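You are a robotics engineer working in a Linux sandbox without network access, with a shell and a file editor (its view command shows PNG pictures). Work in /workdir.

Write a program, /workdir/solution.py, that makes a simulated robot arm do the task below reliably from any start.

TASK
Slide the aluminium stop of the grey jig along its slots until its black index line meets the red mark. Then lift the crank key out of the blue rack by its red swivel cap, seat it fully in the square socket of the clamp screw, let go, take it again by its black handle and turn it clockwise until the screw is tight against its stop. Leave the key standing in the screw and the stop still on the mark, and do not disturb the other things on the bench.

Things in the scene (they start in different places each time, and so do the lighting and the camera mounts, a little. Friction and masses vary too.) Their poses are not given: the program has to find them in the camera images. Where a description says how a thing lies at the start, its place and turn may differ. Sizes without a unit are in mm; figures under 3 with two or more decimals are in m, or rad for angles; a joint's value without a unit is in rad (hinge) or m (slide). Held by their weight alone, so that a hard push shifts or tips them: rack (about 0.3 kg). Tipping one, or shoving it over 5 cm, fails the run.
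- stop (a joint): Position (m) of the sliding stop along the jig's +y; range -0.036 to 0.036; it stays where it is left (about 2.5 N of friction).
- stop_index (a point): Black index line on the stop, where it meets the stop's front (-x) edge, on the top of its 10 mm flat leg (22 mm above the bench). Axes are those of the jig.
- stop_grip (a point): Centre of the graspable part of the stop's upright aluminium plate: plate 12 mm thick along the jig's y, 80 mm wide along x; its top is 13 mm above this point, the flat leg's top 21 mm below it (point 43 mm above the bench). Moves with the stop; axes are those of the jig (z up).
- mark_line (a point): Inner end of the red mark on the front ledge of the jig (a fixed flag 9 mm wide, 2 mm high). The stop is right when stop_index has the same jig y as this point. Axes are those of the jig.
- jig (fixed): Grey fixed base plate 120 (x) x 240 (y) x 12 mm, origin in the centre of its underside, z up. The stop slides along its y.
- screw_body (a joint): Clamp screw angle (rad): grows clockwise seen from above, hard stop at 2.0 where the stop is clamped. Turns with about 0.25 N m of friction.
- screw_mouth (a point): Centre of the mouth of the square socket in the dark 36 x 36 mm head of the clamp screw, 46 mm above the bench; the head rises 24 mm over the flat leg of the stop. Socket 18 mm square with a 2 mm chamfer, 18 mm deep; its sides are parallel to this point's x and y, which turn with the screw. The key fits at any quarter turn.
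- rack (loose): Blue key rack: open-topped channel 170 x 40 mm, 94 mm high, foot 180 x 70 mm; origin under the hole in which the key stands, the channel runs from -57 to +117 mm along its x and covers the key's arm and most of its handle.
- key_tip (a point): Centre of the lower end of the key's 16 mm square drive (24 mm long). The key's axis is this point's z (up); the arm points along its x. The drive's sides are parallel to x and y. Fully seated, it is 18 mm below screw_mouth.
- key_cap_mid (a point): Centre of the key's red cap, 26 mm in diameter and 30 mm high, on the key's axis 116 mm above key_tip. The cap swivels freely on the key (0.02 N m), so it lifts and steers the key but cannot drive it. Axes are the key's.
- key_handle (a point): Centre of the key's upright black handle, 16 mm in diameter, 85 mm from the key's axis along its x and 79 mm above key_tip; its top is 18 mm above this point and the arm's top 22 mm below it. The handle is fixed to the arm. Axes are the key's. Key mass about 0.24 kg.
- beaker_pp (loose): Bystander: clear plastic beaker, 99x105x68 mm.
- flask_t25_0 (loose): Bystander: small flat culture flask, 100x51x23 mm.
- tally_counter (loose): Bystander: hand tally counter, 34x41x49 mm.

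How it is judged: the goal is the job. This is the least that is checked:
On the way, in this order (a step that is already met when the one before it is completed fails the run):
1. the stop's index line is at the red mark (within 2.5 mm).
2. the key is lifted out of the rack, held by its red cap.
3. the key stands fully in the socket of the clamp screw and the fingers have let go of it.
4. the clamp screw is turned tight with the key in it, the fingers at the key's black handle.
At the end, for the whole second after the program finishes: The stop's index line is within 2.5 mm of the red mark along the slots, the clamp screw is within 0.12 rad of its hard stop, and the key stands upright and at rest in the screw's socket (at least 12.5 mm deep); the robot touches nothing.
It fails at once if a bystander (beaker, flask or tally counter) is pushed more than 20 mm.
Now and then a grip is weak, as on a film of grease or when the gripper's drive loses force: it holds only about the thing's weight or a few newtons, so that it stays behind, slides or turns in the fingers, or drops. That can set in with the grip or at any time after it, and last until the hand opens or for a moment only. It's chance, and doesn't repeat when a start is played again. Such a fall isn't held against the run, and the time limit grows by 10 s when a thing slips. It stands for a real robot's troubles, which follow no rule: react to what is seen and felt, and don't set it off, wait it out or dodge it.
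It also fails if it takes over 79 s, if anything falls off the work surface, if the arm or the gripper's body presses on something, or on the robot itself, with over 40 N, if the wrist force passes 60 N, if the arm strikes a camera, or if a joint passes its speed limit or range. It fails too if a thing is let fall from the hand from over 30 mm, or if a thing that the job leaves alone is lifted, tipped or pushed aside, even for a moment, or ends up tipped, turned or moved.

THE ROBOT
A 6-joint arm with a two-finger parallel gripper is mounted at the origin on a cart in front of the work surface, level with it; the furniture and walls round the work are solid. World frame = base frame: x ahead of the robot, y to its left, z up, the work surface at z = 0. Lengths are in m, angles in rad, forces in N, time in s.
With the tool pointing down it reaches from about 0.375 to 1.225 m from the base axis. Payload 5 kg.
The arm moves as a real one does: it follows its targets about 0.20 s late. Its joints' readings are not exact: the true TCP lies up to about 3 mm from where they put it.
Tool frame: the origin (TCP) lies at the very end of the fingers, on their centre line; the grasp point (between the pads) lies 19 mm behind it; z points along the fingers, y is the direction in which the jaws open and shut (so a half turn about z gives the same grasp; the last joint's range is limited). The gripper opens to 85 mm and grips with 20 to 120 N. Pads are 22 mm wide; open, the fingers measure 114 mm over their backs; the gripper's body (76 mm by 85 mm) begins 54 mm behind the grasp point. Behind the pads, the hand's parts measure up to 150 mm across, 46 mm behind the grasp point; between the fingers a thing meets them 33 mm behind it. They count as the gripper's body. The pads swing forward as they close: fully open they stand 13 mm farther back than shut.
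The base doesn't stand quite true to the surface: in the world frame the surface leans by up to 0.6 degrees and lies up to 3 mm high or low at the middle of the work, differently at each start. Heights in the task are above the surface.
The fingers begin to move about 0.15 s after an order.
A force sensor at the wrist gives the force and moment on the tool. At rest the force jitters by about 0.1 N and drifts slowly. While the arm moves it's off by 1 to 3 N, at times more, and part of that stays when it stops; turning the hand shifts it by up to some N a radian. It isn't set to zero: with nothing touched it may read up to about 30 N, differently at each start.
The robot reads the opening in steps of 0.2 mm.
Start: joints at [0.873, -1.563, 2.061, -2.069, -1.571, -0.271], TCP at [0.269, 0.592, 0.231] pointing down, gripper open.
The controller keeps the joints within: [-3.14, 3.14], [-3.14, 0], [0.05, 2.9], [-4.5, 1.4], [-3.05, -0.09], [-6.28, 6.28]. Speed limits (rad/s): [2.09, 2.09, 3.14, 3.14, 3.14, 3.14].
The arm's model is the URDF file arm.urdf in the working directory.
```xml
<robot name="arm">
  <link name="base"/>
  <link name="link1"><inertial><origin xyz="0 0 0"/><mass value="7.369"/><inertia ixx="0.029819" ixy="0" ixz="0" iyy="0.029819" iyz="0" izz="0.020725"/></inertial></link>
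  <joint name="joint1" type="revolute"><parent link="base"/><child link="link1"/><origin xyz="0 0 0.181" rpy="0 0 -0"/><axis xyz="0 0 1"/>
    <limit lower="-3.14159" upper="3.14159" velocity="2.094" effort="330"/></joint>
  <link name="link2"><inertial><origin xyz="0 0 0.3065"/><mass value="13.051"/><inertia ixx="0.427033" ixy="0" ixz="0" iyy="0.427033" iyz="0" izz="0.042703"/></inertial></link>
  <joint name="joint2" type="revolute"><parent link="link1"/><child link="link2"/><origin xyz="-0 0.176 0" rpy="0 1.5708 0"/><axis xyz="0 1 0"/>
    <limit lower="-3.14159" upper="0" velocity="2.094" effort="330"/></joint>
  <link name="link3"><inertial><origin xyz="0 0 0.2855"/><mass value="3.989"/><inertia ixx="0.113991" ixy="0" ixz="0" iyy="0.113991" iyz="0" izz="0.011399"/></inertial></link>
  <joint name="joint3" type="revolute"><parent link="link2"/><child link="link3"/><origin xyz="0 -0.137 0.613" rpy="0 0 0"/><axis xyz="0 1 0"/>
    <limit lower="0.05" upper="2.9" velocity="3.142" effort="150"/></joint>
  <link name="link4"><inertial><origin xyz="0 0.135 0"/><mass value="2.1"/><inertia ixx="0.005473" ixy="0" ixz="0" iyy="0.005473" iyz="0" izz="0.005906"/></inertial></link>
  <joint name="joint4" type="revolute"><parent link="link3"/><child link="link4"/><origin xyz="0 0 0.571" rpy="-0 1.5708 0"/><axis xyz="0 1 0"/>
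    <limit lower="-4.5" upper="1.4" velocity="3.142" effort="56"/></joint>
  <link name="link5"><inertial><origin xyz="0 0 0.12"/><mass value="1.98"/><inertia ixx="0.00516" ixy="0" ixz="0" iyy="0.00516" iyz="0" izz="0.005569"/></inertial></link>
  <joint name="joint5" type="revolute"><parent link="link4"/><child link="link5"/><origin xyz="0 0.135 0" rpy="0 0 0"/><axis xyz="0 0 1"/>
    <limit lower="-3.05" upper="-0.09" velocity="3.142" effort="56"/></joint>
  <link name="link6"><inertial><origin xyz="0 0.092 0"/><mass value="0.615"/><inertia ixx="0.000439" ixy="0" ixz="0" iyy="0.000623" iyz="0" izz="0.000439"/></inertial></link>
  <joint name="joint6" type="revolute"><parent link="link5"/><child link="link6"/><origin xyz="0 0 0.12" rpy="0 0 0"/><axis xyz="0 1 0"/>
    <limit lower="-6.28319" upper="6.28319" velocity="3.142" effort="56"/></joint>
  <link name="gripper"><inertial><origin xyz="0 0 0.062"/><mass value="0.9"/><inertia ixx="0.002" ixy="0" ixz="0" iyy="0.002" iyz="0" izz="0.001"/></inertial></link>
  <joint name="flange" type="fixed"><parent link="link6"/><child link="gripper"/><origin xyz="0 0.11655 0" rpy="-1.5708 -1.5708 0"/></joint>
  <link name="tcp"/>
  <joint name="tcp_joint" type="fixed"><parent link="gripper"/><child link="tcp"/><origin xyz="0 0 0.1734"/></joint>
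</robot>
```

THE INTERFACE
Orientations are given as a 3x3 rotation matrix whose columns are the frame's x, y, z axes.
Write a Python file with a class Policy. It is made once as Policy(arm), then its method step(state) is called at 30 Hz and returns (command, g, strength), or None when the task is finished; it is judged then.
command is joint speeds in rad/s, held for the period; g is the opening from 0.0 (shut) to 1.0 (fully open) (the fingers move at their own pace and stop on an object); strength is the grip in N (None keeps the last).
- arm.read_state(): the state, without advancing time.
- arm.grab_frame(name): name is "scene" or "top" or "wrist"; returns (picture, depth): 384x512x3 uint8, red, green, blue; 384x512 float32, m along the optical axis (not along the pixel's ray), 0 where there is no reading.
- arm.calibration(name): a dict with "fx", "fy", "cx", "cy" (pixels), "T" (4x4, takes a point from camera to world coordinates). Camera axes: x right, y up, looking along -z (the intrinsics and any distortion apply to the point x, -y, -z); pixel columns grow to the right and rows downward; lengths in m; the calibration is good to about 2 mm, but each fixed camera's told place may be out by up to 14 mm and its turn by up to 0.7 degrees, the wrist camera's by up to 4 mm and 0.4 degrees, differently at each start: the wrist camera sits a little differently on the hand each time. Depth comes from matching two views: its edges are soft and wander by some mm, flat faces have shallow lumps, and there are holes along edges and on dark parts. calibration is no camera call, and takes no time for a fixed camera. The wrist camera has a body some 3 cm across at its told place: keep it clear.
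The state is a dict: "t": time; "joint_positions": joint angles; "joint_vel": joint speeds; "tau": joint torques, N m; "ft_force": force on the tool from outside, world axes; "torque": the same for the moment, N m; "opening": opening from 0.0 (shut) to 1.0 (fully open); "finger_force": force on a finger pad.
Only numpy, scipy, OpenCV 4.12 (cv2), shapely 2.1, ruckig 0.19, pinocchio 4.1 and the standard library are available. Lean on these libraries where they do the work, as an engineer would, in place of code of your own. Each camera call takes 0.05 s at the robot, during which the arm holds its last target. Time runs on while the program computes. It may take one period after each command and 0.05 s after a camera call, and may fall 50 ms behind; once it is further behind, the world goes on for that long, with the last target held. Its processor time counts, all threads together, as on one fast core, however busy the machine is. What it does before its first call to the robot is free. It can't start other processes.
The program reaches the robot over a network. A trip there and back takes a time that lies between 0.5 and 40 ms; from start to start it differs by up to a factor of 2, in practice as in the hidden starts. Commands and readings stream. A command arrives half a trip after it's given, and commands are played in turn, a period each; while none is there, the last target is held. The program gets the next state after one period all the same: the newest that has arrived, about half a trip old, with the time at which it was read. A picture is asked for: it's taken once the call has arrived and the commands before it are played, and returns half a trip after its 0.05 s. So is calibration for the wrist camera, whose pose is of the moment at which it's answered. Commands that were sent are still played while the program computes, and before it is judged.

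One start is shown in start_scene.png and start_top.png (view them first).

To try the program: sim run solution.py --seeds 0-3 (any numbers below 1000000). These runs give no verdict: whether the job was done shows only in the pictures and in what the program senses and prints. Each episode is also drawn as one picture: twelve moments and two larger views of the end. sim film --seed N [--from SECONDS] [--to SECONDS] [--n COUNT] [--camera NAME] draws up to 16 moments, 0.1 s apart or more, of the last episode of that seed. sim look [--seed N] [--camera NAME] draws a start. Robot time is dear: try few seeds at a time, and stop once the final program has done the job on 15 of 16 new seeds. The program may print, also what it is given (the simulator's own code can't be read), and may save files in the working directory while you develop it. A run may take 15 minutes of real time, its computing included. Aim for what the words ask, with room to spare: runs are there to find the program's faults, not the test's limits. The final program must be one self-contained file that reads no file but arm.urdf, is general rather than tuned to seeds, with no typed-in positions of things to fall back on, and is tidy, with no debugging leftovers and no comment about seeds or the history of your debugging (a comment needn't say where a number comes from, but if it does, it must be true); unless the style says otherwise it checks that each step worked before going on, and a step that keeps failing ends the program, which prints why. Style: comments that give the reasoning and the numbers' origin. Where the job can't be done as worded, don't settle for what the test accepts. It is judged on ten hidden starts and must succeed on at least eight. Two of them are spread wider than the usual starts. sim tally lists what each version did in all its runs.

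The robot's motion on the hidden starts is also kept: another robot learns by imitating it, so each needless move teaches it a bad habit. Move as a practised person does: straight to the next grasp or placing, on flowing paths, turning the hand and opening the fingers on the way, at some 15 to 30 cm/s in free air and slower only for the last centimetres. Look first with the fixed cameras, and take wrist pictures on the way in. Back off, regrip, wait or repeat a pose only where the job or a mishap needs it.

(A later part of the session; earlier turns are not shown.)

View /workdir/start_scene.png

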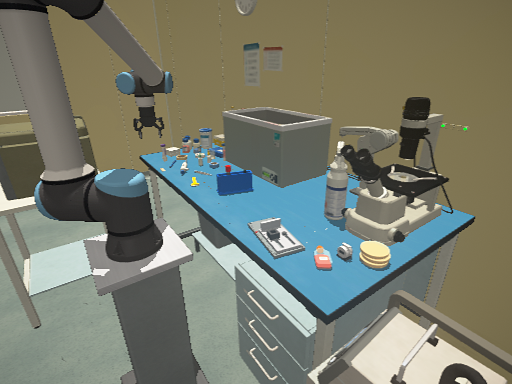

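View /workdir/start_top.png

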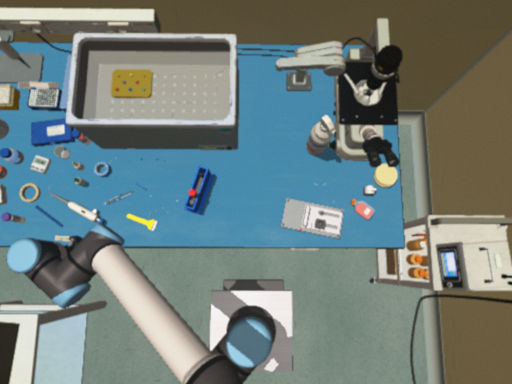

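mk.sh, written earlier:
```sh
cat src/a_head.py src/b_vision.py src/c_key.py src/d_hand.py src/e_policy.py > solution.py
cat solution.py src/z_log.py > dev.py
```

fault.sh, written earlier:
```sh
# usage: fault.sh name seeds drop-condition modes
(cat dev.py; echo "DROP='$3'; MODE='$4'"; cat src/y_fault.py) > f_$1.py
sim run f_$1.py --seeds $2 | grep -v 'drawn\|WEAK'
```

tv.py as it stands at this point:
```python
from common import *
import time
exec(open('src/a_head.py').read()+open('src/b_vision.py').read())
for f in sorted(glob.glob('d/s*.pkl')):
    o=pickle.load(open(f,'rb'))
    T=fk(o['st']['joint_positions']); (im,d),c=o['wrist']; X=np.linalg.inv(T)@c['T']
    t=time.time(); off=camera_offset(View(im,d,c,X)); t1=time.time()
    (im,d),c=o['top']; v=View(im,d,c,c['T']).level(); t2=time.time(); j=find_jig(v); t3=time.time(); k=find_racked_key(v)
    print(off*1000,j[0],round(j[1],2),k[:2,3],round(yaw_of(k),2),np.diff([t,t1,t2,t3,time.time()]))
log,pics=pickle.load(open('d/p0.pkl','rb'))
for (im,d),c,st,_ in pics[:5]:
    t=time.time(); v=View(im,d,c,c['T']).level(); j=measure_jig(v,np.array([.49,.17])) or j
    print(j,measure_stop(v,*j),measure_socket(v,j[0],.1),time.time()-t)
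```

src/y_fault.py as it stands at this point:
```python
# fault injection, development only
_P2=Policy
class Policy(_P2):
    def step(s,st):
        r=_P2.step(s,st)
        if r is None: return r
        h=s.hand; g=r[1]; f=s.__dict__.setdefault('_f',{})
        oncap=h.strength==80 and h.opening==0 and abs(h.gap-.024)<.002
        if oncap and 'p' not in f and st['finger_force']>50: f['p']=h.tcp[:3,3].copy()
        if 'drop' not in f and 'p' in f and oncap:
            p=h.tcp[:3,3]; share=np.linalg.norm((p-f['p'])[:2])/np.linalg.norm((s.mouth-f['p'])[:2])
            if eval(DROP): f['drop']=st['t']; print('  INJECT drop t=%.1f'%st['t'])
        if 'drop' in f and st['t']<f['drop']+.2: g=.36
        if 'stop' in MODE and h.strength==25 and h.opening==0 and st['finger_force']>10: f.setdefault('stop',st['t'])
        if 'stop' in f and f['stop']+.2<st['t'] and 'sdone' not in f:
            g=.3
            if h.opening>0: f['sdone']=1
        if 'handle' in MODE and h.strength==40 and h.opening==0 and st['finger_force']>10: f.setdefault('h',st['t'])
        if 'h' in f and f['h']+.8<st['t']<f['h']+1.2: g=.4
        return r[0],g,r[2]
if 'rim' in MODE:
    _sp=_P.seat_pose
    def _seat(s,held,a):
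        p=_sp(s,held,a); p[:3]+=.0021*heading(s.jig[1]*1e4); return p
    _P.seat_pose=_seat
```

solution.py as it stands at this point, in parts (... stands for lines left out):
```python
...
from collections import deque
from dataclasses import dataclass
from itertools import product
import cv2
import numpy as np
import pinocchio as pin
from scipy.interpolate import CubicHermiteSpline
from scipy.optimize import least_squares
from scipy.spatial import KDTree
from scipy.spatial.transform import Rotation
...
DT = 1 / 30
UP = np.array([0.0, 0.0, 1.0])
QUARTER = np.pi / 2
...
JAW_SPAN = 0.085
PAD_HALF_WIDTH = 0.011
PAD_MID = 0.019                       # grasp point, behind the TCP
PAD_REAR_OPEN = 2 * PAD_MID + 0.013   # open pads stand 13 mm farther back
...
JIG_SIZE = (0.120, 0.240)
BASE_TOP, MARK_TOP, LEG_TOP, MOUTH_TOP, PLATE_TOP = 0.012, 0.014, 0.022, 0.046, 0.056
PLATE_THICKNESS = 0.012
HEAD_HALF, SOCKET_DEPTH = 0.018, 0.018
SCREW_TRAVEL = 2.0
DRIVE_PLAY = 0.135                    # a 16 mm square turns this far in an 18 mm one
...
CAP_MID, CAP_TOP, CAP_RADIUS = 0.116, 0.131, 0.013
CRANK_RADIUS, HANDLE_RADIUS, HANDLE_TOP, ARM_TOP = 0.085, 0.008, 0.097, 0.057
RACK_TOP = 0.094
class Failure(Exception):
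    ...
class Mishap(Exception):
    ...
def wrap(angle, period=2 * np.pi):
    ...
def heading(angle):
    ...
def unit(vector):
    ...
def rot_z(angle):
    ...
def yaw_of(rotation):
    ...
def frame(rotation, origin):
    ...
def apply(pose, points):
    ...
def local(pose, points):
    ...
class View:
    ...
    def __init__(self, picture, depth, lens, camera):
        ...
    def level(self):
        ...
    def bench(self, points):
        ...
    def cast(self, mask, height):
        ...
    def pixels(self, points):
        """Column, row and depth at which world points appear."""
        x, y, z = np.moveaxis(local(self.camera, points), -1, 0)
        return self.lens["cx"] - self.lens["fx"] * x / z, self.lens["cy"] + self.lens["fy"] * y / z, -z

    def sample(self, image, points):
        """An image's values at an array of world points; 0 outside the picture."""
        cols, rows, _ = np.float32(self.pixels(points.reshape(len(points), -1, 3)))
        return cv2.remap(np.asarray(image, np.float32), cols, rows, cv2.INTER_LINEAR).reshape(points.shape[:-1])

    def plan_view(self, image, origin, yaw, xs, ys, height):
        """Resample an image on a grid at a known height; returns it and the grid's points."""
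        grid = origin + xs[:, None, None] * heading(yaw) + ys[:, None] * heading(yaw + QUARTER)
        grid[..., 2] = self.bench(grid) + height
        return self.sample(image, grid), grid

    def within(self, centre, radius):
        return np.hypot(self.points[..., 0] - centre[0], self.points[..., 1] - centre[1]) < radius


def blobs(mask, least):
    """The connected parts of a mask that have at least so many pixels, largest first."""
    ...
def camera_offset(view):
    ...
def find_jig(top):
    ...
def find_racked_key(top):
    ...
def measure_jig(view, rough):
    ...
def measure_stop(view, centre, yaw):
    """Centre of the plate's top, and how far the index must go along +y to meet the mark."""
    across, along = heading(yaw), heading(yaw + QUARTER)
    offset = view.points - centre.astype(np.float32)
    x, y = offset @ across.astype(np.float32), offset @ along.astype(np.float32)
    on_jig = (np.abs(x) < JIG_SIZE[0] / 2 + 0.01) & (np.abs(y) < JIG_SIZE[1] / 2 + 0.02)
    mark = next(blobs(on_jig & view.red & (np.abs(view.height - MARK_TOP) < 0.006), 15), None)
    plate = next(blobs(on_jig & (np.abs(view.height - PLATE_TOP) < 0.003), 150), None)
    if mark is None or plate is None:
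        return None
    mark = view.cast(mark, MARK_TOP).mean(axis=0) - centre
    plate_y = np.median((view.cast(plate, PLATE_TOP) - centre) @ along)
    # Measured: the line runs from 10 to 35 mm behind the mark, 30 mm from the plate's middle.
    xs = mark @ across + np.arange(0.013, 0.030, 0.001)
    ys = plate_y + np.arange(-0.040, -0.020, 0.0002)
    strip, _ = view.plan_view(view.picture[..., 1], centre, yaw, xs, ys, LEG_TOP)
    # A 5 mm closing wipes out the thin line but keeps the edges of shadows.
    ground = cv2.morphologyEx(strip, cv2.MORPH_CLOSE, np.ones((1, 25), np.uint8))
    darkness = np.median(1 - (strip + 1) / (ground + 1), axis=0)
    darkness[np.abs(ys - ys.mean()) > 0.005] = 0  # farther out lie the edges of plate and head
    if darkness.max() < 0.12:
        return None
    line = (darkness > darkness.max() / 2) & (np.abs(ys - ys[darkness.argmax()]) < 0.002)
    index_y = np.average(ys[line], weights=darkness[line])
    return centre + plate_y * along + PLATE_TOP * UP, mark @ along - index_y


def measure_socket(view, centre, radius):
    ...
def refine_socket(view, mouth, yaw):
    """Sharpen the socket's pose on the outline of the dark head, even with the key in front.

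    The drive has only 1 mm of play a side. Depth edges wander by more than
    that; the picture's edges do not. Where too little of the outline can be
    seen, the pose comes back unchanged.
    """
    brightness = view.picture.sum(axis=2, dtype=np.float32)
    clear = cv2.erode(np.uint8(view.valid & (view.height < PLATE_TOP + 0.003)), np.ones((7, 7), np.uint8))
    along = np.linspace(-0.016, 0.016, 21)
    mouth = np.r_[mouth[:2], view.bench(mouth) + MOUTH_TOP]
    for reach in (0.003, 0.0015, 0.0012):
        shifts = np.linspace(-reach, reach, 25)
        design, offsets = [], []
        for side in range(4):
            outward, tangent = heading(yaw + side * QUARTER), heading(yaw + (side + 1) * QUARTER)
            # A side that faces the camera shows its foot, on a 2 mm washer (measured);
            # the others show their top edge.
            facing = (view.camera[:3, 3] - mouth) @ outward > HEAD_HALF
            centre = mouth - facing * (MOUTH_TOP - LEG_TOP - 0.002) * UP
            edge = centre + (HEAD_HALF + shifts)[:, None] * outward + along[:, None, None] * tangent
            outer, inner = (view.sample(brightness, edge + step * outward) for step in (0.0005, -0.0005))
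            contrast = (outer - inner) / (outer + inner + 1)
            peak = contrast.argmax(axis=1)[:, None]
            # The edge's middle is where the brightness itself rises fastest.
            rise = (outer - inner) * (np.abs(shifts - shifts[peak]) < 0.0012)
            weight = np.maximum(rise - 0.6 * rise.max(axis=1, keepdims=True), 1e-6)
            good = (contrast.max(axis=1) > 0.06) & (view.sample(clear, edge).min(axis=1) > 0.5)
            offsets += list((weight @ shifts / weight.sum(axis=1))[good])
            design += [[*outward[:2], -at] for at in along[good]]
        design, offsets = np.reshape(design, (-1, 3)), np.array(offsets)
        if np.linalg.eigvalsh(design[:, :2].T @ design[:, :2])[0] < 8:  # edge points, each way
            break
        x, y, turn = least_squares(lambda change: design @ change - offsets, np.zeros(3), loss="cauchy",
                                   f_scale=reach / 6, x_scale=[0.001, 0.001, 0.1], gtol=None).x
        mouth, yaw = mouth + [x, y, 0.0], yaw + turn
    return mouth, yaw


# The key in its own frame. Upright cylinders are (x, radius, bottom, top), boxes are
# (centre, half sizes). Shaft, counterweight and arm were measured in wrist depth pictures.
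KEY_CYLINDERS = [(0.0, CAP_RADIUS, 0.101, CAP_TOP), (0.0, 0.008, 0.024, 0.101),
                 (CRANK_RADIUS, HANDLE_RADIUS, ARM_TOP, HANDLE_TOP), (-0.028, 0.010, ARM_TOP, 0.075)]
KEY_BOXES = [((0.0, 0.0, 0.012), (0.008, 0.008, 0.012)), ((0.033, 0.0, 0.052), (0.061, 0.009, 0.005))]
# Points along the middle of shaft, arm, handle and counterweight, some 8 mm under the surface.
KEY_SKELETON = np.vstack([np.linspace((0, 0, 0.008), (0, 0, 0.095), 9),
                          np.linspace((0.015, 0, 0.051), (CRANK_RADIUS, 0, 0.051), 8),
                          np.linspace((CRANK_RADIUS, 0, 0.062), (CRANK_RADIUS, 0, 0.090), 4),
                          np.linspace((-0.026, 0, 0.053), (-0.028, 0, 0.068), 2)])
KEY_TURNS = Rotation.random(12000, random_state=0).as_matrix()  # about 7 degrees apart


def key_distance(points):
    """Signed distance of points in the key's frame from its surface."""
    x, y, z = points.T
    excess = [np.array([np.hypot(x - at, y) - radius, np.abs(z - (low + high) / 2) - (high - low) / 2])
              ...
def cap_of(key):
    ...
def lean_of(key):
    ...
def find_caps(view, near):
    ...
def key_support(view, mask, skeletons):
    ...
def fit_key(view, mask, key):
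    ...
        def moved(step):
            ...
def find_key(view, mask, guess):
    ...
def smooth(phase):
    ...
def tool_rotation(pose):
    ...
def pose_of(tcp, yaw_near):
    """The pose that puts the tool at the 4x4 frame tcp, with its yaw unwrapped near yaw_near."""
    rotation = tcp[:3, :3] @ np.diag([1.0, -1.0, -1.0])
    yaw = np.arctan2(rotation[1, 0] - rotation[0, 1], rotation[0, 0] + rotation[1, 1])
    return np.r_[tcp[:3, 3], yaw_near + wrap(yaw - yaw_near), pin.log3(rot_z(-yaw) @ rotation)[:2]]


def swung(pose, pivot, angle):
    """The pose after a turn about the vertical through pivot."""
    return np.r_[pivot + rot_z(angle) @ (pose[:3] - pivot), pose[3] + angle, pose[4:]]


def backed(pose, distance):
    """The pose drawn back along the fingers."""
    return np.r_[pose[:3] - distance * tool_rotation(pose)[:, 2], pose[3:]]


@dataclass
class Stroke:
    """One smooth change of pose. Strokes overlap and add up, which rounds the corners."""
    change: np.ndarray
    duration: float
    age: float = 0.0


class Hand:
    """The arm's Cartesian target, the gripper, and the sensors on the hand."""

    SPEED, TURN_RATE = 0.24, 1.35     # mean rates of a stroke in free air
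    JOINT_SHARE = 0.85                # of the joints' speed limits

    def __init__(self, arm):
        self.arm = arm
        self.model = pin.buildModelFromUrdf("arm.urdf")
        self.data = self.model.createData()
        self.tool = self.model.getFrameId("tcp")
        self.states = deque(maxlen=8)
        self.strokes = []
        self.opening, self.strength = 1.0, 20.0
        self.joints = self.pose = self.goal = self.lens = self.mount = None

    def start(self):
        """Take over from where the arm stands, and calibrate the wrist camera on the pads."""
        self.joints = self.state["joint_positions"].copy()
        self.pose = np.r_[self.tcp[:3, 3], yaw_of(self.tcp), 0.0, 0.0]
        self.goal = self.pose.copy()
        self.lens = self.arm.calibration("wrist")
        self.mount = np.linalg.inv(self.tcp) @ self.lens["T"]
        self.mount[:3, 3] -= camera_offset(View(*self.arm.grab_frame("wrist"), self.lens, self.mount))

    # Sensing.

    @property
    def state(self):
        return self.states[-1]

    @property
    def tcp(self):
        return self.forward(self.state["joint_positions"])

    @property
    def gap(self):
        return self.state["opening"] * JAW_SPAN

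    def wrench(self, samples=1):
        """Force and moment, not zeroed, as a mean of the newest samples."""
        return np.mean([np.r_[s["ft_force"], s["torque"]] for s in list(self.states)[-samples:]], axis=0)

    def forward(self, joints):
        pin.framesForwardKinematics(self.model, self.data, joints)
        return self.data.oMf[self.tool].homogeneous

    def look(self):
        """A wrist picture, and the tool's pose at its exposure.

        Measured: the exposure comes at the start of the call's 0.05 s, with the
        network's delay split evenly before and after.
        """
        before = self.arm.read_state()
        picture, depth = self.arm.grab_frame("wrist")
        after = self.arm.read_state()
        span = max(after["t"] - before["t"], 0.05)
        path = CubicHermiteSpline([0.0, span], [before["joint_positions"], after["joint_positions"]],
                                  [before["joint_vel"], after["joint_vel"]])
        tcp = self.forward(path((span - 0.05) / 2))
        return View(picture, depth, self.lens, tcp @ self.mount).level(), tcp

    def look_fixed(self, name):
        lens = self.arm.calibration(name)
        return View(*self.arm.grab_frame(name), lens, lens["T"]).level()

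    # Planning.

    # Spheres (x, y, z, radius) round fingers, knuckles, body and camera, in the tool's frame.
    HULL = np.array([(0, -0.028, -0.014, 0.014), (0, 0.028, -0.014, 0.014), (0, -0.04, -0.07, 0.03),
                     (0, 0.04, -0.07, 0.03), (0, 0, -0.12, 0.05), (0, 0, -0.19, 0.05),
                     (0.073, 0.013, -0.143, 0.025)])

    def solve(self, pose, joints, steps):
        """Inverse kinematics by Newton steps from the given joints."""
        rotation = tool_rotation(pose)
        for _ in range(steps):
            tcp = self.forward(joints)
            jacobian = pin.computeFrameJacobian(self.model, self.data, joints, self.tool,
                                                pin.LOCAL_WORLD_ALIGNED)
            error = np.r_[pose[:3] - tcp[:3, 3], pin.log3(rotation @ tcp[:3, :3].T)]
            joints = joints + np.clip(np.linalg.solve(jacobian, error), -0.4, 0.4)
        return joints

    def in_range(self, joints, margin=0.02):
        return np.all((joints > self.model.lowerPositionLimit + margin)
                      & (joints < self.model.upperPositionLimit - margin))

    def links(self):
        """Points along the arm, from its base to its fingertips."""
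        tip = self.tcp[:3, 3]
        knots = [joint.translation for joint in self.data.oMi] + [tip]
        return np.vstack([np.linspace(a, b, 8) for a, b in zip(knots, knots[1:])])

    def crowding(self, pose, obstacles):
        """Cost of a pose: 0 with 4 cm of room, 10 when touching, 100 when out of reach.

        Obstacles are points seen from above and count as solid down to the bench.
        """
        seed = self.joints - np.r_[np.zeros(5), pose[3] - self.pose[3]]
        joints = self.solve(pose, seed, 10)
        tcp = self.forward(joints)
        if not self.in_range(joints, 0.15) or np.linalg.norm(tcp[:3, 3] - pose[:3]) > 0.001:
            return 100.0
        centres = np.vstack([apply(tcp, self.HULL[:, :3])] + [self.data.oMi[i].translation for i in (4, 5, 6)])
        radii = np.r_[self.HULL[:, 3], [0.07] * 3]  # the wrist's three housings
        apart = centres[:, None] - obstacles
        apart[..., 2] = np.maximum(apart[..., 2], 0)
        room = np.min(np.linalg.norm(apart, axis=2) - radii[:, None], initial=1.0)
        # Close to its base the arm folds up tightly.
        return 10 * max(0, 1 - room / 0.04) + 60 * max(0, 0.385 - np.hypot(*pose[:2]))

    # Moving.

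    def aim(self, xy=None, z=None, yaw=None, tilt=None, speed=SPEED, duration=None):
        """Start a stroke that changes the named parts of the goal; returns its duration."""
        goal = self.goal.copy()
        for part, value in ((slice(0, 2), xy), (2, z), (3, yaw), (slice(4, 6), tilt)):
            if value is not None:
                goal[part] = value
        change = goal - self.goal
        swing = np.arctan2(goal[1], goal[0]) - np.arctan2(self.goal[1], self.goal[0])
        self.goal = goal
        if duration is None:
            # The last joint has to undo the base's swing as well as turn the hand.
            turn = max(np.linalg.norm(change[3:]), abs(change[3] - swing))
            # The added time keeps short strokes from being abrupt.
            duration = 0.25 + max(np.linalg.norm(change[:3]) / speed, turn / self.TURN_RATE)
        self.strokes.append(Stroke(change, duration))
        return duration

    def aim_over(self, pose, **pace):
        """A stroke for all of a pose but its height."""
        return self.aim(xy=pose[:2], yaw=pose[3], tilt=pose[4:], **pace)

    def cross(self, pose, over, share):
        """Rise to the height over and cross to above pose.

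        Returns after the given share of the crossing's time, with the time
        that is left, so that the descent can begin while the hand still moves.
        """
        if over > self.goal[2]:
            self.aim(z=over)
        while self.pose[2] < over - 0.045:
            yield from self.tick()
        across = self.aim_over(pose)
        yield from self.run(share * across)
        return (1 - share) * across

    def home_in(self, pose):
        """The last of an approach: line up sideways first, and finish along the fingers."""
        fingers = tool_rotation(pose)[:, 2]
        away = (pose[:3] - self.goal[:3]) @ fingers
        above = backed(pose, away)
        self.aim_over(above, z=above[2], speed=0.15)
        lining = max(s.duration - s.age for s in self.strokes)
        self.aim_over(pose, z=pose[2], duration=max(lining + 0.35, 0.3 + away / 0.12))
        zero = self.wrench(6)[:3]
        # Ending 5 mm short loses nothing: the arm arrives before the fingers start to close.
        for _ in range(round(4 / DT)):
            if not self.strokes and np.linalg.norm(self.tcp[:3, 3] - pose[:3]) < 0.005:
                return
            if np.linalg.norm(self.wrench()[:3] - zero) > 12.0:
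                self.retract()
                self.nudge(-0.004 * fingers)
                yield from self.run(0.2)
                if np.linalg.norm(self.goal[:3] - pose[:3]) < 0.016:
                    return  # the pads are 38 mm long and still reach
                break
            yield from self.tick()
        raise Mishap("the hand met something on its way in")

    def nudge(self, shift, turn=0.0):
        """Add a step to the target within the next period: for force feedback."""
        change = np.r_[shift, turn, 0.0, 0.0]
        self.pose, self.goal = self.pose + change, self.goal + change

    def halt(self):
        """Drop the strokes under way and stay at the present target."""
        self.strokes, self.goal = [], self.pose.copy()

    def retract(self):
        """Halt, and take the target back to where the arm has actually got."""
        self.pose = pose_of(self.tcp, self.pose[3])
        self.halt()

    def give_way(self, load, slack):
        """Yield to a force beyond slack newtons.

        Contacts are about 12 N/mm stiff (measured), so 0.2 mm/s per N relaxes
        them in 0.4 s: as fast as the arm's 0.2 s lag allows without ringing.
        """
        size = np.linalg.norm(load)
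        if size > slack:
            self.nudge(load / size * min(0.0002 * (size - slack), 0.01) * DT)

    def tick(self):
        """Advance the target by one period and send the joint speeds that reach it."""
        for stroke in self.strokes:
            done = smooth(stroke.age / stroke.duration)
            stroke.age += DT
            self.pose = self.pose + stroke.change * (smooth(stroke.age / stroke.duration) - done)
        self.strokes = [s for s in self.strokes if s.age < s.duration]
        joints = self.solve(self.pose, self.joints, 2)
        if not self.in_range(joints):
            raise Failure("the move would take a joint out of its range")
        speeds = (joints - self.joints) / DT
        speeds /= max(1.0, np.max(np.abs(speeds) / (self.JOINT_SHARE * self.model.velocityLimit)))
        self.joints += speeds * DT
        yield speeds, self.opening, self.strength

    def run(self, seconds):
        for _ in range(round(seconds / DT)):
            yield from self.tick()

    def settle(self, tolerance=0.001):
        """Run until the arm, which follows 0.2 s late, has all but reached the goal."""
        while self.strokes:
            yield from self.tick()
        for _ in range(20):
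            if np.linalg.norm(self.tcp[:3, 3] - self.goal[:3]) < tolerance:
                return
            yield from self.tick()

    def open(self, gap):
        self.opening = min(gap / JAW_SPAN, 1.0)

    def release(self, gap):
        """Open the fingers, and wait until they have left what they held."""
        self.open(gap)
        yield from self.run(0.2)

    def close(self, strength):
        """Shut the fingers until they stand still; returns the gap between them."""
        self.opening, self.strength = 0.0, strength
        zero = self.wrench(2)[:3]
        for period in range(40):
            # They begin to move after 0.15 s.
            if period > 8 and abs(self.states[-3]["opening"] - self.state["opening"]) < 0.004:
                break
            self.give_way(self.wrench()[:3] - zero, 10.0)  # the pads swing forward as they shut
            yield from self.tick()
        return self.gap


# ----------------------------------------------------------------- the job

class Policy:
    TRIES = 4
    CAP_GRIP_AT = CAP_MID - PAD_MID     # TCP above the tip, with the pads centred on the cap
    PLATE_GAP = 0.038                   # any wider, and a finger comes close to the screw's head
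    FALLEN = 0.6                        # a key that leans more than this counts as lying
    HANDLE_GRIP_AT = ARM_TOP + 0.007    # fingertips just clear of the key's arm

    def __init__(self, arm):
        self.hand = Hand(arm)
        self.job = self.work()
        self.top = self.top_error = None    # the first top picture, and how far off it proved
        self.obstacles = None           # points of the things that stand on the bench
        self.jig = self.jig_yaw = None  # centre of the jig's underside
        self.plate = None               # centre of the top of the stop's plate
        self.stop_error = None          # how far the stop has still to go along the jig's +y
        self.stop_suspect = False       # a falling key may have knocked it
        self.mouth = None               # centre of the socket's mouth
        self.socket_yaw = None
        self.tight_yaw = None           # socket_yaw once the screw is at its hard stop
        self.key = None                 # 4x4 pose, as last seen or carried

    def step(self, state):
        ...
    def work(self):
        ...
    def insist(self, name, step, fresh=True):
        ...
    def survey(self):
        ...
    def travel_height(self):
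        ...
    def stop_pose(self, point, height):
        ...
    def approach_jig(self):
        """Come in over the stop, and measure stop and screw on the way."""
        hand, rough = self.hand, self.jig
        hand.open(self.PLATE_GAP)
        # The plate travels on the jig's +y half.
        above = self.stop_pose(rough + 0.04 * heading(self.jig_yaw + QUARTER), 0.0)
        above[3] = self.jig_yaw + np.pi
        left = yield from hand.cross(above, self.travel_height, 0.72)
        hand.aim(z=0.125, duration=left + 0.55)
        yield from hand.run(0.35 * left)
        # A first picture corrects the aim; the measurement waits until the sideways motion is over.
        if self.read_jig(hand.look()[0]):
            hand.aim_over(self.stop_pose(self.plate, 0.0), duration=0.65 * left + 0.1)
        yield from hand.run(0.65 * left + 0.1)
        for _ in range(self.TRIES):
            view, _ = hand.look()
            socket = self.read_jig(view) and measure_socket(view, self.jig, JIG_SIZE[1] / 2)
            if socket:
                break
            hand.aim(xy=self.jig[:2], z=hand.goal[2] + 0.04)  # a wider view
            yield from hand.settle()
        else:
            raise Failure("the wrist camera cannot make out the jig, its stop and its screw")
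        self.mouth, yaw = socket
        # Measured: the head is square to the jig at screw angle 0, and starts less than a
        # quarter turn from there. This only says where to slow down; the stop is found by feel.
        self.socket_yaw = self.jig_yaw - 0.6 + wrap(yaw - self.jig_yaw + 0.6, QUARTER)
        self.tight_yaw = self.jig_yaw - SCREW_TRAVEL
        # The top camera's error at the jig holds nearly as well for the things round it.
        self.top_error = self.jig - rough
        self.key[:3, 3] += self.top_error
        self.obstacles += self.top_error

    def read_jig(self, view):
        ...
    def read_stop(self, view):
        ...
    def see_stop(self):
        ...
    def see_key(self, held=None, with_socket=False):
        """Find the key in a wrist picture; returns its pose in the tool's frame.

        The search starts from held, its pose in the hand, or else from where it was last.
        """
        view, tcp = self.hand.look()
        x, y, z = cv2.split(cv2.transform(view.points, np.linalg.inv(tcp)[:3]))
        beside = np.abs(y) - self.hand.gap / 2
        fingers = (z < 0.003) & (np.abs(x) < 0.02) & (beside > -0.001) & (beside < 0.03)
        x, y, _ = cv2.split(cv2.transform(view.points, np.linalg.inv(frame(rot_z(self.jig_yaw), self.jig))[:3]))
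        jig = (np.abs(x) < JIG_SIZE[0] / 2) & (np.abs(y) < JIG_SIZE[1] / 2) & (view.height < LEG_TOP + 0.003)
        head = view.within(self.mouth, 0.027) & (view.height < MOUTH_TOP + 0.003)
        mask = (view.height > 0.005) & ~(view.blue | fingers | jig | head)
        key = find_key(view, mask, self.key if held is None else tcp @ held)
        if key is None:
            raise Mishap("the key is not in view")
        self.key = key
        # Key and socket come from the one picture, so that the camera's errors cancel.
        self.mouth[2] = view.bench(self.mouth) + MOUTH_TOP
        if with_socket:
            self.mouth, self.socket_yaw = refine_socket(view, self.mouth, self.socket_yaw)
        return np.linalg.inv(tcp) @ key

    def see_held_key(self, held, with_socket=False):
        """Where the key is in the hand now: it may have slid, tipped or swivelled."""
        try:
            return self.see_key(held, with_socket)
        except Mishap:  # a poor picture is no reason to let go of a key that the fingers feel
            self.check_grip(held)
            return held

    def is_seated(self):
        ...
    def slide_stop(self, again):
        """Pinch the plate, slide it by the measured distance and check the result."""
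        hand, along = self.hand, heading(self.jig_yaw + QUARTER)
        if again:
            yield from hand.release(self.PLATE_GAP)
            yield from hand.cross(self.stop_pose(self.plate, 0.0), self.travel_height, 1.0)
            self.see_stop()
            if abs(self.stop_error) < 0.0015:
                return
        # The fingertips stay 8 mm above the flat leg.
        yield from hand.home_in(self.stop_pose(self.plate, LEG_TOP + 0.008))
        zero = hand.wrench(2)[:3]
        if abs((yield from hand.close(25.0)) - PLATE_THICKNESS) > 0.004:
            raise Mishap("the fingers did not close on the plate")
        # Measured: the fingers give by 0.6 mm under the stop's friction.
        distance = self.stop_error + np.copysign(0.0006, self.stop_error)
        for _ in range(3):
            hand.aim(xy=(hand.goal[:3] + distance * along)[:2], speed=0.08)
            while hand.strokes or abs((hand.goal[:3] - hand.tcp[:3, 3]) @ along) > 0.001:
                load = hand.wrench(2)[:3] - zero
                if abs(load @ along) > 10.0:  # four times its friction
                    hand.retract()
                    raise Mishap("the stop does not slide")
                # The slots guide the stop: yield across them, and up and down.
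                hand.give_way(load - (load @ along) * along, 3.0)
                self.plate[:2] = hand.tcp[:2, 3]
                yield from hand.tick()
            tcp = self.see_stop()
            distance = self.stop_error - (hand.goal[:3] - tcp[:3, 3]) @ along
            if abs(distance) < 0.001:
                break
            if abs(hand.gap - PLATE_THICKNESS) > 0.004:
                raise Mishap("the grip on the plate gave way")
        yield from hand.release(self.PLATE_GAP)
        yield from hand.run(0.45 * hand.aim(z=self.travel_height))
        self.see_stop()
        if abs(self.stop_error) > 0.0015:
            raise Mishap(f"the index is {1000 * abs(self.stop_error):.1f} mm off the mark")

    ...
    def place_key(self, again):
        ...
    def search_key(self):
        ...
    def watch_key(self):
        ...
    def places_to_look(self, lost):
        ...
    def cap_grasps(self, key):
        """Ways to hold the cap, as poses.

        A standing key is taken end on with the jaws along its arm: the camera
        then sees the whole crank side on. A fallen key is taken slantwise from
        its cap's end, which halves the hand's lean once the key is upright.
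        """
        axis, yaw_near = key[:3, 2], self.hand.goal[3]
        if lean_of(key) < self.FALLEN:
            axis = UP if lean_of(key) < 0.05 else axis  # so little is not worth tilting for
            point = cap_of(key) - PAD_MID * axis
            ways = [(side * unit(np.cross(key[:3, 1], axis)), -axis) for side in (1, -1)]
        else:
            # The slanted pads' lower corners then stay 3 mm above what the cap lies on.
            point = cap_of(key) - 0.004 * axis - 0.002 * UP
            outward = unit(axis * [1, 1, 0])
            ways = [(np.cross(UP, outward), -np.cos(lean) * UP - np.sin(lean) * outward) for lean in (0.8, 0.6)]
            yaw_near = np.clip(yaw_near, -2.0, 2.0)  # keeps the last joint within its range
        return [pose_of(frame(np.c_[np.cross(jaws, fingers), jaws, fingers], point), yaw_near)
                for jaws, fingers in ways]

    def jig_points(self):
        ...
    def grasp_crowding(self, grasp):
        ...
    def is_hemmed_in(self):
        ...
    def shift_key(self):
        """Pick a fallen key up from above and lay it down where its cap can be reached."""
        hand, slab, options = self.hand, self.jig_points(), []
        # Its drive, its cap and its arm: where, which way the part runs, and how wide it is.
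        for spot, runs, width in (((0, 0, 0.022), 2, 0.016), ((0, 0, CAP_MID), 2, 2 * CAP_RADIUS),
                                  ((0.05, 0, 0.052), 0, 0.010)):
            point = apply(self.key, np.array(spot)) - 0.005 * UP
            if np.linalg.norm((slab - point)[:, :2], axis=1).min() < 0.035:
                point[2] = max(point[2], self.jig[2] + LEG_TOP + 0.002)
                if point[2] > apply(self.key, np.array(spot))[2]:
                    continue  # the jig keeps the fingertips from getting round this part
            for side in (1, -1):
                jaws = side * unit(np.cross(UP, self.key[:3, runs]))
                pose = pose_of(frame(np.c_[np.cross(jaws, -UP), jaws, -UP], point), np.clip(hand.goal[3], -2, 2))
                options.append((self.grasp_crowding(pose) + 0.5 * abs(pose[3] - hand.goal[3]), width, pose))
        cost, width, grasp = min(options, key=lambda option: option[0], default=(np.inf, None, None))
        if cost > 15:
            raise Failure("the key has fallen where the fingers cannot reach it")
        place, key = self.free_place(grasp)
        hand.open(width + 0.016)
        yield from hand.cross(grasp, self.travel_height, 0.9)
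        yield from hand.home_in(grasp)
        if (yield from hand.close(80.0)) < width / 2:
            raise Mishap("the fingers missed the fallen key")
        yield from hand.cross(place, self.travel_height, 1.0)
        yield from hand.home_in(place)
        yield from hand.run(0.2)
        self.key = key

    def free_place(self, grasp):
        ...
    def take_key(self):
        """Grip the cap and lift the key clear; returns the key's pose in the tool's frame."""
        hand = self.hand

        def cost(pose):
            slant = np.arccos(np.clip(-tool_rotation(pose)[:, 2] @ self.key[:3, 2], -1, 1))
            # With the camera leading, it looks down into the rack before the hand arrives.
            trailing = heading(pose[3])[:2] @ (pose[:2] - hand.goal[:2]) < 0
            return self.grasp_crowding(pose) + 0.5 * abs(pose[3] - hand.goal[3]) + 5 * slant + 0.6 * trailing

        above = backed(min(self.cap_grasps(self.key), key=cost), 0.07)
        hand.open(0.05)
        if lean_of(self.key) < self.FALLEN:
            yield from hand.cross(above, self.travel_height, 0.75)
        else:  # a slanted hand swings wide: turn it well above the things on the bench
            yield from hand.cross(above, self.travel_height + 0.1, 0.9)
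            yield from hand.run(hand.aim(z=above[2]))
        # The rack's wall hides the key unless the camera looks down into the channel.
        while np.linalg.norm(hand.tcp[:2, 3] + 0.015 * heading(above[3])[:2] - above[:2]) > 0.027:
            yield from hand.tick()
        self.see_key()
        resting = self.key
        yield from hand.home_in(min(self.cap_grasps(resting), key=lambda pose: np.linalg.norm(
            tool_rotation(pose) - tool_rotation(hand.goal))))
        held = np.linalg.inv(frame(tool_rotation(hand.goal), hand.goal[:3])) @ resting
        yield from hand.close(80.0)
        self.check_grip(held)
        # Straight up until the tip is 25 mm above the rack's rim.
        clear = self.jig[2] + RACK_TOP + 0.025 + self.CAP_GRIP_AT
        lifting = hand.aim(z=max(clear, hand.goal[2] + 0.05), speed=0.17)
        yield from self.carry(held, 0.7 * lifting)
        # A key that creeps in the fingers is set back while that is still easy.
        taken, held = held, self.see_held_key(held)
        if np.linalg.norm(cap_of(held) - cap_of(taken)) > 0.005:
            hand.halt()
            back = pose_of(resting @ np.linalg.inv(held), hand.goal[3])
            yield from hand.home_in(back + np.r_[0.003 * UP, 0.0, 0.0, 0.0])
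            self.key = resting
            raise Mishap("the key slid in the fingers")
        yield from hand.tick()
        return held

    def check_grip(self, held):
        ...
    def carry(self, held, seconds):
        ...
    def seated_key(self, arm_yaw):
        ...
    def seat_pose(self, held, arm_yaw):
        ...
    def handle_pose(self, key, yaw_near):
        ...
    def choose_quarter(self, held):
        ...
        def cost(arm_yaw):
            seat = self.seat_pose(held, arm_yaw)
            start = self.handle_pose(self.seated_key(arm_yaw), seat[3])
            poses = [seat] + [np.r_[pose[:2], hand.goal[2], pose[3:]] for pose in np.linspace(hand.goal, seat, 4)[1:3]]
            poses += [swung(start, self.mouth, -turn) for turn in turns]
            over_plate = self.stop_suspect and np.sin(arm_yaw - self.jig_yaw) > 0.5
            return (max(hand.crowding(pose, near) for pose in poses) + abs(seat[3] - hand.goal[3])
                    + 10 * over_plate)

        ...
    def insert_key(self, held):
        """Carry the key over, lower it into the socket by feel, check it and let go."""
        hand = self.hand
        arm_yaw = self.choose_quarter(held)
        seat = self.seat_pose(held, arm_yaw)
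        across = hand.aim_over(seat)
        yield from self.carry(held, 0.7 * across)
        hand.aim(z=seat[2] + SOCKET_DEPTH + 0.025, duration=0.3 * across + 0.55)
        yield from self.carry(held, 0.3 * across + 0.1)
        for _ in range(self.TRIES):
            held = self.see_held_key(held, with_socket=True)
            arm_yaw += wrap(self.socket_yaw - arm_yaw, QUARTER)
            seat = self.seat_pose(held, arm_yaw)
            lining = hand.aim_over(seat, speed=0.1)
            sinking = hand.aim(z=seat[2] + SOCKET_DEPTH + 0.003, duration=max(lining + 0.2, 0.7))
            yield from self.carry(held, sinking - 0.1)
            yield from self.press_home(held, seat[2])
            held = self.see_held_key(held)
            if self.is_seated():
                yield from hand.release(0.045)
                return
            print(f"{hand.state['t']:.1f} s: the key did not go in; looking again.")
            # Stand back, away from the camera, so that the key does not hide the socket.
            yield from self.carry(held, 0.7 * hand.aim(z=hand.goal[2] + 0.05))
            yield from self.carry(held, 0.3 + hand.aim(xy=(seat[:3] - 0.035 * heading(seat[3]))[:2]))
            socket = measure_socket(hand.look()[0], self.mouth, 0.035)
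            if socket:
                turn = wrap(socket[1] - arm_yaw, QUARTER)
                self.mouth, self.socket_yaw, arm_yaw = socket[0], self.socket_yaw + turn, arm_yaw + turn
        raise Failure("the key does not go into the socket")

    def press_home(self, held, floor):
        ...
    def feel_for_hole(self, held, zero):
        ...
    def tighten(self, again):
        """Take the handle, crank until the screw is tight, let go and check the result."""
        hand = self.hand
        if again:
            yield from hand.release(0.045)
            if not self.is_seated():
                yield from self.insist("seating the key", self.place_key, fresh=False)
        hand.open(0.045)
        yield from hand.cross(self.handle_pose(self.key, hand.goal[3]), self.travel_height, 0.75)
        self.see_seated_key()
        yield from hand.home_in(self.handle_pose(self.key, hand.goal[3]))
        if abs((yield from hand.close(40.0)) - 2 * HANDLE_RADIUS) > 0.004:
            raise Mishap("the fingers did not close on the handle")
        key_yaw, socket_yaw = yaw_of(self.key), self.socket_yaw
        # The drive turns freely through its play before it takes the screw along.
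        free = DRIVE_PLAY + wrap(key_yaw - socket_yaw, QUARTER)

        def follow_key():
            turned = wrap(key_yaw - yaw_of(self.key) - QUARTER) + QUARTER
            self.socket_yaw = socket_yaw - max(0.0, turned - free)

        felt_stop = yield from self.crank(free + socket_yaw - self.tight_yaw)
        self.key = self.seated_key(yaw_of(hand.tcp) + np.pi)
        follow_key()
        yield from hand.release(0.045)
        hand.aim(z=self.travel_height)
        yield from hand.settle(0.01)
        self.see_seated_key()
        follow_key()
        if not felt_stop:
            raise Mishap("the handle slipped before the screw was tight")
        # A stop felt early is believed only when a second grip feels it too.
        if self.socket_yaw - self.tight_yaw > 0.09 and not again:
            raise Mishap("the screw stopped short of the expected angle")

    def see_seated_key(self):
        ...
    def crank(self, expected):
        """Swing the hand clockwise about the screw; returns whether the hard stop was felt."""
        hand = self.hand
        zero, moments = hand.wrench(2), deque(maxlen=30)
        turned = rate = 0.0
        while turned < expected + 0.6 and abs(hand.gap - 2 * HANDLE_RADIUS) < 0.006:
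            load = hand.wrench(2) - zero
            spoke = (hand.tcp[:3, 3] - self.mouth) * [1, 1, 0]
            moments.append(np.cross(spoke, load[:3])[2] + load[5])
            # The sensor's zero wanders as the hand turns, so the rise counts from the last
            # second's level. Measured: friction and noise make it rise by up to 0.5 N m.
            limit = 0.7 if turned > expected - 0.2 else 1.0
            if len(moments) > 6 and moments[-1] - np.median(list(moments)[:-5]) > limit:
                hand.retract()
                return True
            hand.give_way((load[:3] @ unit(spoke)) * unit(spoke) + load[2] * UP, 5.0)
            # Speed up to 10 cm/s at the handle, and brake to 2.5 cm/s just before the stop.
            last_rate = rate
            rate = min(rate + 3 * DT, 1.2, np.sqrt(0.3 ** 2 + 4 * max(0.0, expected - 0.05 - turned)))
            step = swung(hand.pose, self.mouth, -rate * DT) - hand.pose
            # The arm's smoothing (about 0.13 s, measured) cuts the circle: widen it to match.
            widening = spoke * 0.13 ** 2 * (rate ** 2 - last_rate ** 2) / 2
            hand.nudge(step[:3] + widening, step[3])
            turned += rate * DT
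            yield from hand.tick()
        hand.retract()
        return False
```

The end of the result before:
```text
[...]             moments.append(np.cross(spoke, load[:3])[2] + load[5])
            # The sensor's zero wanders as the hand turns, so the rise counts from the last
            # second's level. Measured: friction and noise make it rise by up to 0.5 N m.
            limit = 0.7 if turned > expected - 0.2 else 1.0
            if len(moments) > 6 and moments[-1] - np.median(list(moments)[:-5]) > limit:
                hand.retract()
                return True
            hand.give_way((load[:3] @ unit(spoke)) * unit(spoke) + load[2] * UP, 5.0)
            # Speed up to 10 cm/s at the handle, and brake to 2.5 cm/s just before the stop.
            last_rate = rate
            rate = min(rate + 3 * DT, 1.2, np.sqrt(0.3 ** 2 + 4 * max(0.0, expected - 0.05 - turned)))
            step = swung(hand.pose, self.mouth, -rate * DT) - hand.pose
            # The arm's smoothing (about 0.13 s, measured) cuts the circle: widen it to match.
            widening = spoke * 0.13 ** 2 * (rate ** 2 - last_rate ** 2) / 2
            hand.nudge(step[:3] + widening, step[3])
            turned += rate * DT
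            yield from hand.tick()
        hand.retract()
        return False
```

```bash
cd /workdir; python3 - <<'E'
import re
def rep(a,b,cnt=1):
    global s
    assert s.count(a)>=1,a
    s=s.replace(a,b)
s=open('src/d_hand.py').read()
rep("speed=SPEED, duration=None):","speed=SPEED, at_least=0.0):")
a=s.index("        if duration is None:"); b=s.index("        self.strokes.append")
s=s[:a]+'''        # The last joint has to undo the base's swing as well as turn the hand.
        turn = max(np.linalg.norm(change[3:]), abs(change[3] - swing))
        # The added 0.25 s keeps short strokes from being abrupt.
        duration = max(at_least, 0.25 + max(np.linalg.norm(change[:3]) / speed, turn / self.TURN_RATE))
'''+s[b:]
rep("self.aim_over(pose, z=pose[2], duration=max(lining + 0.35, 0.3 + away / 0.12))","self.aim_over(pose, z=pose[2], speed=0.12, at_least=lining + 0.35)")
rep("        centres = np.vstack([apply(tcp, self.HULL[:, :3])] + [self.data.oMi[i].translation for i in (4, 5, 6)])","        wrist = [self.data.oMi[joint].translation for joint in (4, 5, 6)]\n        centres = np.vstack([apply(tcp, self.HULL[:, :3]), wrist])")
rep("the wrist's three housings","the wrist's three housings, with room to spare")
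open('src/d_hand.py','w').write(s)

s=open('src/c_key.py').read()
rep("about 7 degrees apart","about 10 degrees apart")
rep("measured in wrist depth pictures","measured in wrist pictures")
open('src/c_key.py','w').write(s)

s=open('src/b_vision.py').read()
rep("on a 2 mm washer (measured);","on a washer some 2 mm thick;")
rep('''    def within(self''','''    def coordinates(self, pose):
        """The points' x, y and z in another frame, as three images."""
        return cv2.split(cv2.transform(self.points, np.linalg.inv(pose)[:3]))

    def within(self''')
rep('''    offset = view.points - centre.astype(np.float32)
    x, y = offset @ across.astype(np.float32), offset @ along.astype(np.float32)
''','''    x, y, _ = view.coordinates(frame(rot_z(yaw), centre))
''')
rep('''        return self.lens["cx"] - self.lens["fx"] * x / z, self.lens["cy"] + self.lens["fy"] * y / z, -z''','''        lens = self.lens
        return lens["cx"] - lens["fx"] * x / z, lens["cy"] + lens["fy"] * y / z, -z''')
rep('''        return cv2.remap(np.asarray(image, np.float32), cols, rows, cv2.INTER_LINEAR).reshape(points.shape[:-1])''','''        values = cv2.remap(np.asarray(image, np.float32), cols, rows, cv2.INTER_LINEAR)
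        return values.reshape(points.shape[:-1])''')
open('src/b_vision.py','w').write(s)

s=open('src/e_policy.py').read()
s=s.replace("duration=max(lining + 0.2, 0.7)","at_least=max(lining + 0.2, 0.7)").replace("duration=","at_least=")
rep('''    PLATE_GAP = 0.038                   # any wider, and a finger comes close to the screw's head
    FALLEN = 0.6                        # a key that leans more than this counts as lying
    HANDLE_GRIP_AT = ARM_TOP + 0.007    # fingertips just clear of the key's arm
''','''    HANDLE_GRIP_AT = ARM_TOP + 0.007    # fingertips just clear of the key's arm
    PLATE_GAP = 0.038                   # any wider, and a finger comes close to the screw's head
    FALLEN = 0.6                        # a key that leans more than this counts as lying
    # Grips: light where the pads push the thing along, firm where friction alone carries the key.
    PLATE_GRIP, HANDLE_GRIP, KEY_GRIP = 25.0, 40.0, 80.0
''')
s=s.replace("close(25.0)","close(self.PLATE_GRIP)").replace("close(40.0)","close(self.HANDLE_GRIP)").replace("close(80.0)","close(self.KEY_GRIP)")
rep('''        self.top = self.top_error = None    # the first top picture, and how far off it proved
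''','''        self.top = None                 # the first top picture
        self.top_error = None           # how far off it proved to be
''')
rep("        above[3] = self.jig_yaw + np.pi\n","")
rep('''        if self.read_jig(hand.look()[0]):
            hand.aim_over(self.stop_pose(self.plate, 0.0), at_least=0.65 * left + 0.1)
        yield from hand.run(0.65 * left + 0.1)
''','''        left = 0.65 * left + 0.1
        if self.read_jig(hand.look()[0]):
            left = hand.aim_over(self.stop_pose(self.plate, 0.0), at_least=left)
        yield from hand.run(left)
''')
rep('''        # Measured: the head is square to the jig at screw angle 0, and starts less than a
        # quarter turn from there. This only says where to slow down; the stop is found by feel.
''','''        # Measured: the head starts 0 to 0.6 rad clockwise of square with the jig and meets its
        # hard stop at 2.0. That says where to slow down; the stop itself is found by feel.
''')
rep("cv2.split(cv2.transform(view.points, np.linalg.inv(tcp)[:3]))","view.coordinates(tcp)")
rep("cv2.split(cv2.transform(view.points, np.linalg.inv(frame(rot_z(self.jig_yaw), self.jig))[:3]))","view.coordinates(frame(rot_z(self.jig_yaw), self.jig))")
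rep("# Measured: the fingers give by 0.6 mm under the stop's friction.","# Measured: the stop ends about 0.6 mm behind the hand.")
rep('''            hand.aim(xy=(hand.goal[:3] + distance * along)[:2], speed=0.08)
            while hand.strokes or abs((hand.goal[:3] - hand.tcp[:3, 3]) @ along) > 0.001:
''','''            sliding = hand.aim(xy=(hand.goal[:3] + distance * along)[:2], speed=0.08)
            for _ in range(round((sliding + 0.3) / DT)):  # the arm needs 0.3 s more to arrive
''')
rep('''            ways = [(np.cross(UP, outward), -np.cos(lean) * UP - np.sin(lean) * outward) for lean in (0.8, 0.6)]''','''            ways = [(np.cross(UP, outward), -np.cos(lean) * UP - np.sin(lean) * outward)
                    for lean in (0.8, 0.6)]''')
rep('''        return [pose_of(frame(np.c_[np.cross(jaws, fingers), jaws, fingers], point), yaw_near)
                for jaws, fingers in ways]''','''        return [grasp_pose(point, jaws, fingers, yaw_near) for jaws, fingers in ways]''')
rep("pose_of(frame(np.c_[np.cross(jaws, -UP), jaws, -UP], point), np.clip(hand.goal[3], -2, 2))","grasp_pose(point, jaws, -UP, np.clip(hand.goal[3], -2.0, 2.0))")
rep("        if cost > 15:\n","        if cost > 15:  # deeper into something than the hull's spheres are oversize\n")
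rep('''            poses = [seat] + [np.r_[pose[:2], hand.goal[2], pose[3:]] for pose in np.linspace(hand.goal, seat, 4)[1:3]]
            poses += [swung(start, self.mouth, -turn) for turn in turns]
''','''            on_the_way = np.linspace(hand.goal, np.r_[seat[:2], hand.goal[2], seat[3:]], 4)[1:3]
            poses = [*on_the_way, seat, *(swung(start, self.mouth, -turn) for turn in turns)]
            # If the stop may need setting again, the crank must not stand over its plate.
''')
rep('''        self.check_grip(held)
        # Straight up''','''        self.check_grip(held)
        if hand.feels_weak():
            raise Mishap("the grip on the cap is weak")
        # Straight up''')
rep('''        # A key that creeps in the fingers is set back while that is still easy.''','''        # A key that creeps in the fingers, or is barely held, is set back while that is easy.''')
rep("cap_of(taken)) > 0.005:","cap_of(taken)) > 0.005 or hand.feels_weak():")
rep('raise Mishap("the key slid in the fingers")','raise Mishap("the key is not held firmly")')
rep("(about 0.13 s, measured)","(about 0.12 s, measured)"); rep("0.13 ** 2","0.12 ** 2")
open('src/e_policy.py','w').write(s)
s=open('src/d_hand.py').read()
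rep('''def swung(''','''def grasp_pose(point, jaws, fingers, yaw_near):
    """The pose with the TCP at point, and the jaws and fingers along the given directions."""
    return pose_of(frame(np.c_[np.cross(jaws, fingers), jaws, fingers], point), yaw_near)


def swung(''')
rep('''    def wrench(''','''    def feels_weak(self):
        """Whether the pads press with less than a fifth of the force that was asked for."""
        return self.state["finger_force"] < self.strength / 5

    def wrench(''')
open('src/d_hand.py','w').write(s)
s=open('src/y_fault.py').read()
rep("st['t']<f['drop']+.2: g=.36","st['t']<f['drop']+(.05 if 'blip' in MODE else .2): g=.33 if 'blip' in MODE else .36")
open('src/y_fault.py','w').write(s)
E
sh mk.sh; awk 'length>110{print FNR": "$0}' solution.py;  sh fault.sh e 36-37 'st["finger_force"]>50 and h.pose[2]>f["p"][2]+.004' 'blip' | grep -v 'stop t='; sh fault.sh c 31 'share>.5' '' | grep -v 'stop t=\|key t='
```

```text
seed 36: ran (27.09 s, 0.05 s of it while the program computed)
  peaks (forces smoothed over 0.04 s; joint_speed as a share of its limit): {'wrist_N': 11.96, 'joint_speed': 0.73}
  printed:
      key t=8.0  [ 26.   22.5 171.2] rel mouth [-175.  -185.3  -38.3] lean 0.7 dyaw 0.526 screw 0.16
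      INJECT drop t=9.6
      key t=10.1 held [7.000e-01 1.000e-01 1.082e+02] rel mouth [-174.7 -184.9    6.9] lean 0.4 dyaw 0.517 screw 0.16
    11.1 s, seating the key: the key is not held firmly.
      key t=12.0  [  1.4   1.4 205.5] rel mouth [-174.8 -187.5  -38.4] lean 1.5 dyaw 0.547 screw 0.16
      key t=12.3  [  1.7   0.6 219. ] rel mouth [-174.8 -187.   -38.4] lean 1.2 dyaw 0.537 screw 0.16
      key t=12.5  [  2.    0.3 220.5] rel mouth [-174.5 -187.   -38.5] lean 0.9 dyaw 0.537 screw 0.16
      key t=15.0 held [ 0.   0.3 98.4] rel mouth [-174.8 -185.5   15.2] lean 0.6 dyaw 0.525 screw 0.16
      key t=17.2 held [-0.   0.1 98.4] rel mouth [-1.9 -0.1 50.6] lean 0.1 dyaw 0.025 screw 0.17
      key t=19.2 held [ 1.   0.1 98.3] rel mouth [ -0.6   0.3 -18. ] lean 0.4 dyaw -0.003 screw 0.17
      key t=20.6  [ 55.1  27.  150.3] rel mouth [ -0.4   0.8 -17.9] lean 0.5 dyaw 0.006 screw 0.17
      key t=25.7  [ 84.2  -1.5 141.1] rel mouth [  1.    1.3 -17.9] lean 0.3 dyaw 0.021 screw 2.11
    Done: index 0.4 mm from the mark, key 17.9 mm deep and leaning 0.3 degrees, screw about 0.04 rad from its stop.
    d/r27545304.pkl
seed 37: ran (27.67 s, 0.07 s of it while the program computed)
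  peaks (forces smoothed over 0.04 s; joint_speed as a share of its limit): {'wrist_N': 14.65, 'joint_speed': 0.7}
  printed:
      key t=8.7  [ 38.2   9.4 175.7] rel mouth [ 29.3 345.5 -42.1] lean 0.2 dyaw -0.434 screw 0.03
      INJECT drop t=10.3
      key t=10.8 held [  0.7   0.6 107.9] rel mouth [ 30.4 346.5   8.1] lean 0.1 dyaw -0.442 screw 0.03
    11.9 s, seating the key: the key is not held firmly.
      key t=12.9  [  2.4  -0.3 208. ] rel mouth [ 30.  346.9 -42.3] lean 0.8 dyaw -0.435 screw 0.03
      key t=13.1  [  3.8   0.7 223.9] rel mouth [ 30.4 347.9 -42.3] lean 1.3 dyaw -0.439 screw 0.03
      key t=13.4  [  4.2   1.  225.5] rel mouth [ 30.8 348.3 -42.2] lean 1.6 dyaw -0.436 screw 0.03
      key t=15.9 held [ 0.1 -0.2 97.7] rel mouth [ 29.4 345.7  18.3] lean 0.2 dyaw -0.434 screw 0.03
      key t=17.8 held [-0.3  0.2 97.7] rel mouth [-0.5  3.6 56.4] lean 0.2 dyaw 0.004 screw 0.04
      key t=19.6 held [ 1.1 -0.8 97.6] rel mouth [ -0.5   1.2 -17.4] lean 0.7 dyaw -0.004 screw 0.04
      key t=21.1  [ 54.1 -26.2 150.2] rel mouth [ -0.4   1.  -17.3] lean 0.5 dyaw -0.014 screw 0.04
      key t=26.3  [ 85.5  -3.2 141.2] rel mouth [ -0.2   0.  -17.2] lean 0.7 dyaw 0.028 screw 2.13
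    Done: index 0.4 mm from the mark, key 17.2 mm deep and leaning 0.7 degrees, screw about 0.04 rad from its stop.
    d/r27542697.pkl
2 run
seed 31: ran (50.84 s, 0.34 s of it while the program computed)
  peaks (forces smoothed over 0.04 s; joint_speed as a share of its limit): {'wrist_N': 21.29, 'joint_speed': 0.84}
  printed:
      INJECT drop t=12.6
    13.0 s, seating the key: the cap is not between the fingers.
    32.5 s: the key is on the socket's rim; feeling for the hole.
    Done: index 0.0 mm from the mark, key 18.0 mm deep and leaning 0.7 degrees, screw about 0.05 rad from its stop.
    d/r27588081.pkl
1 run
```

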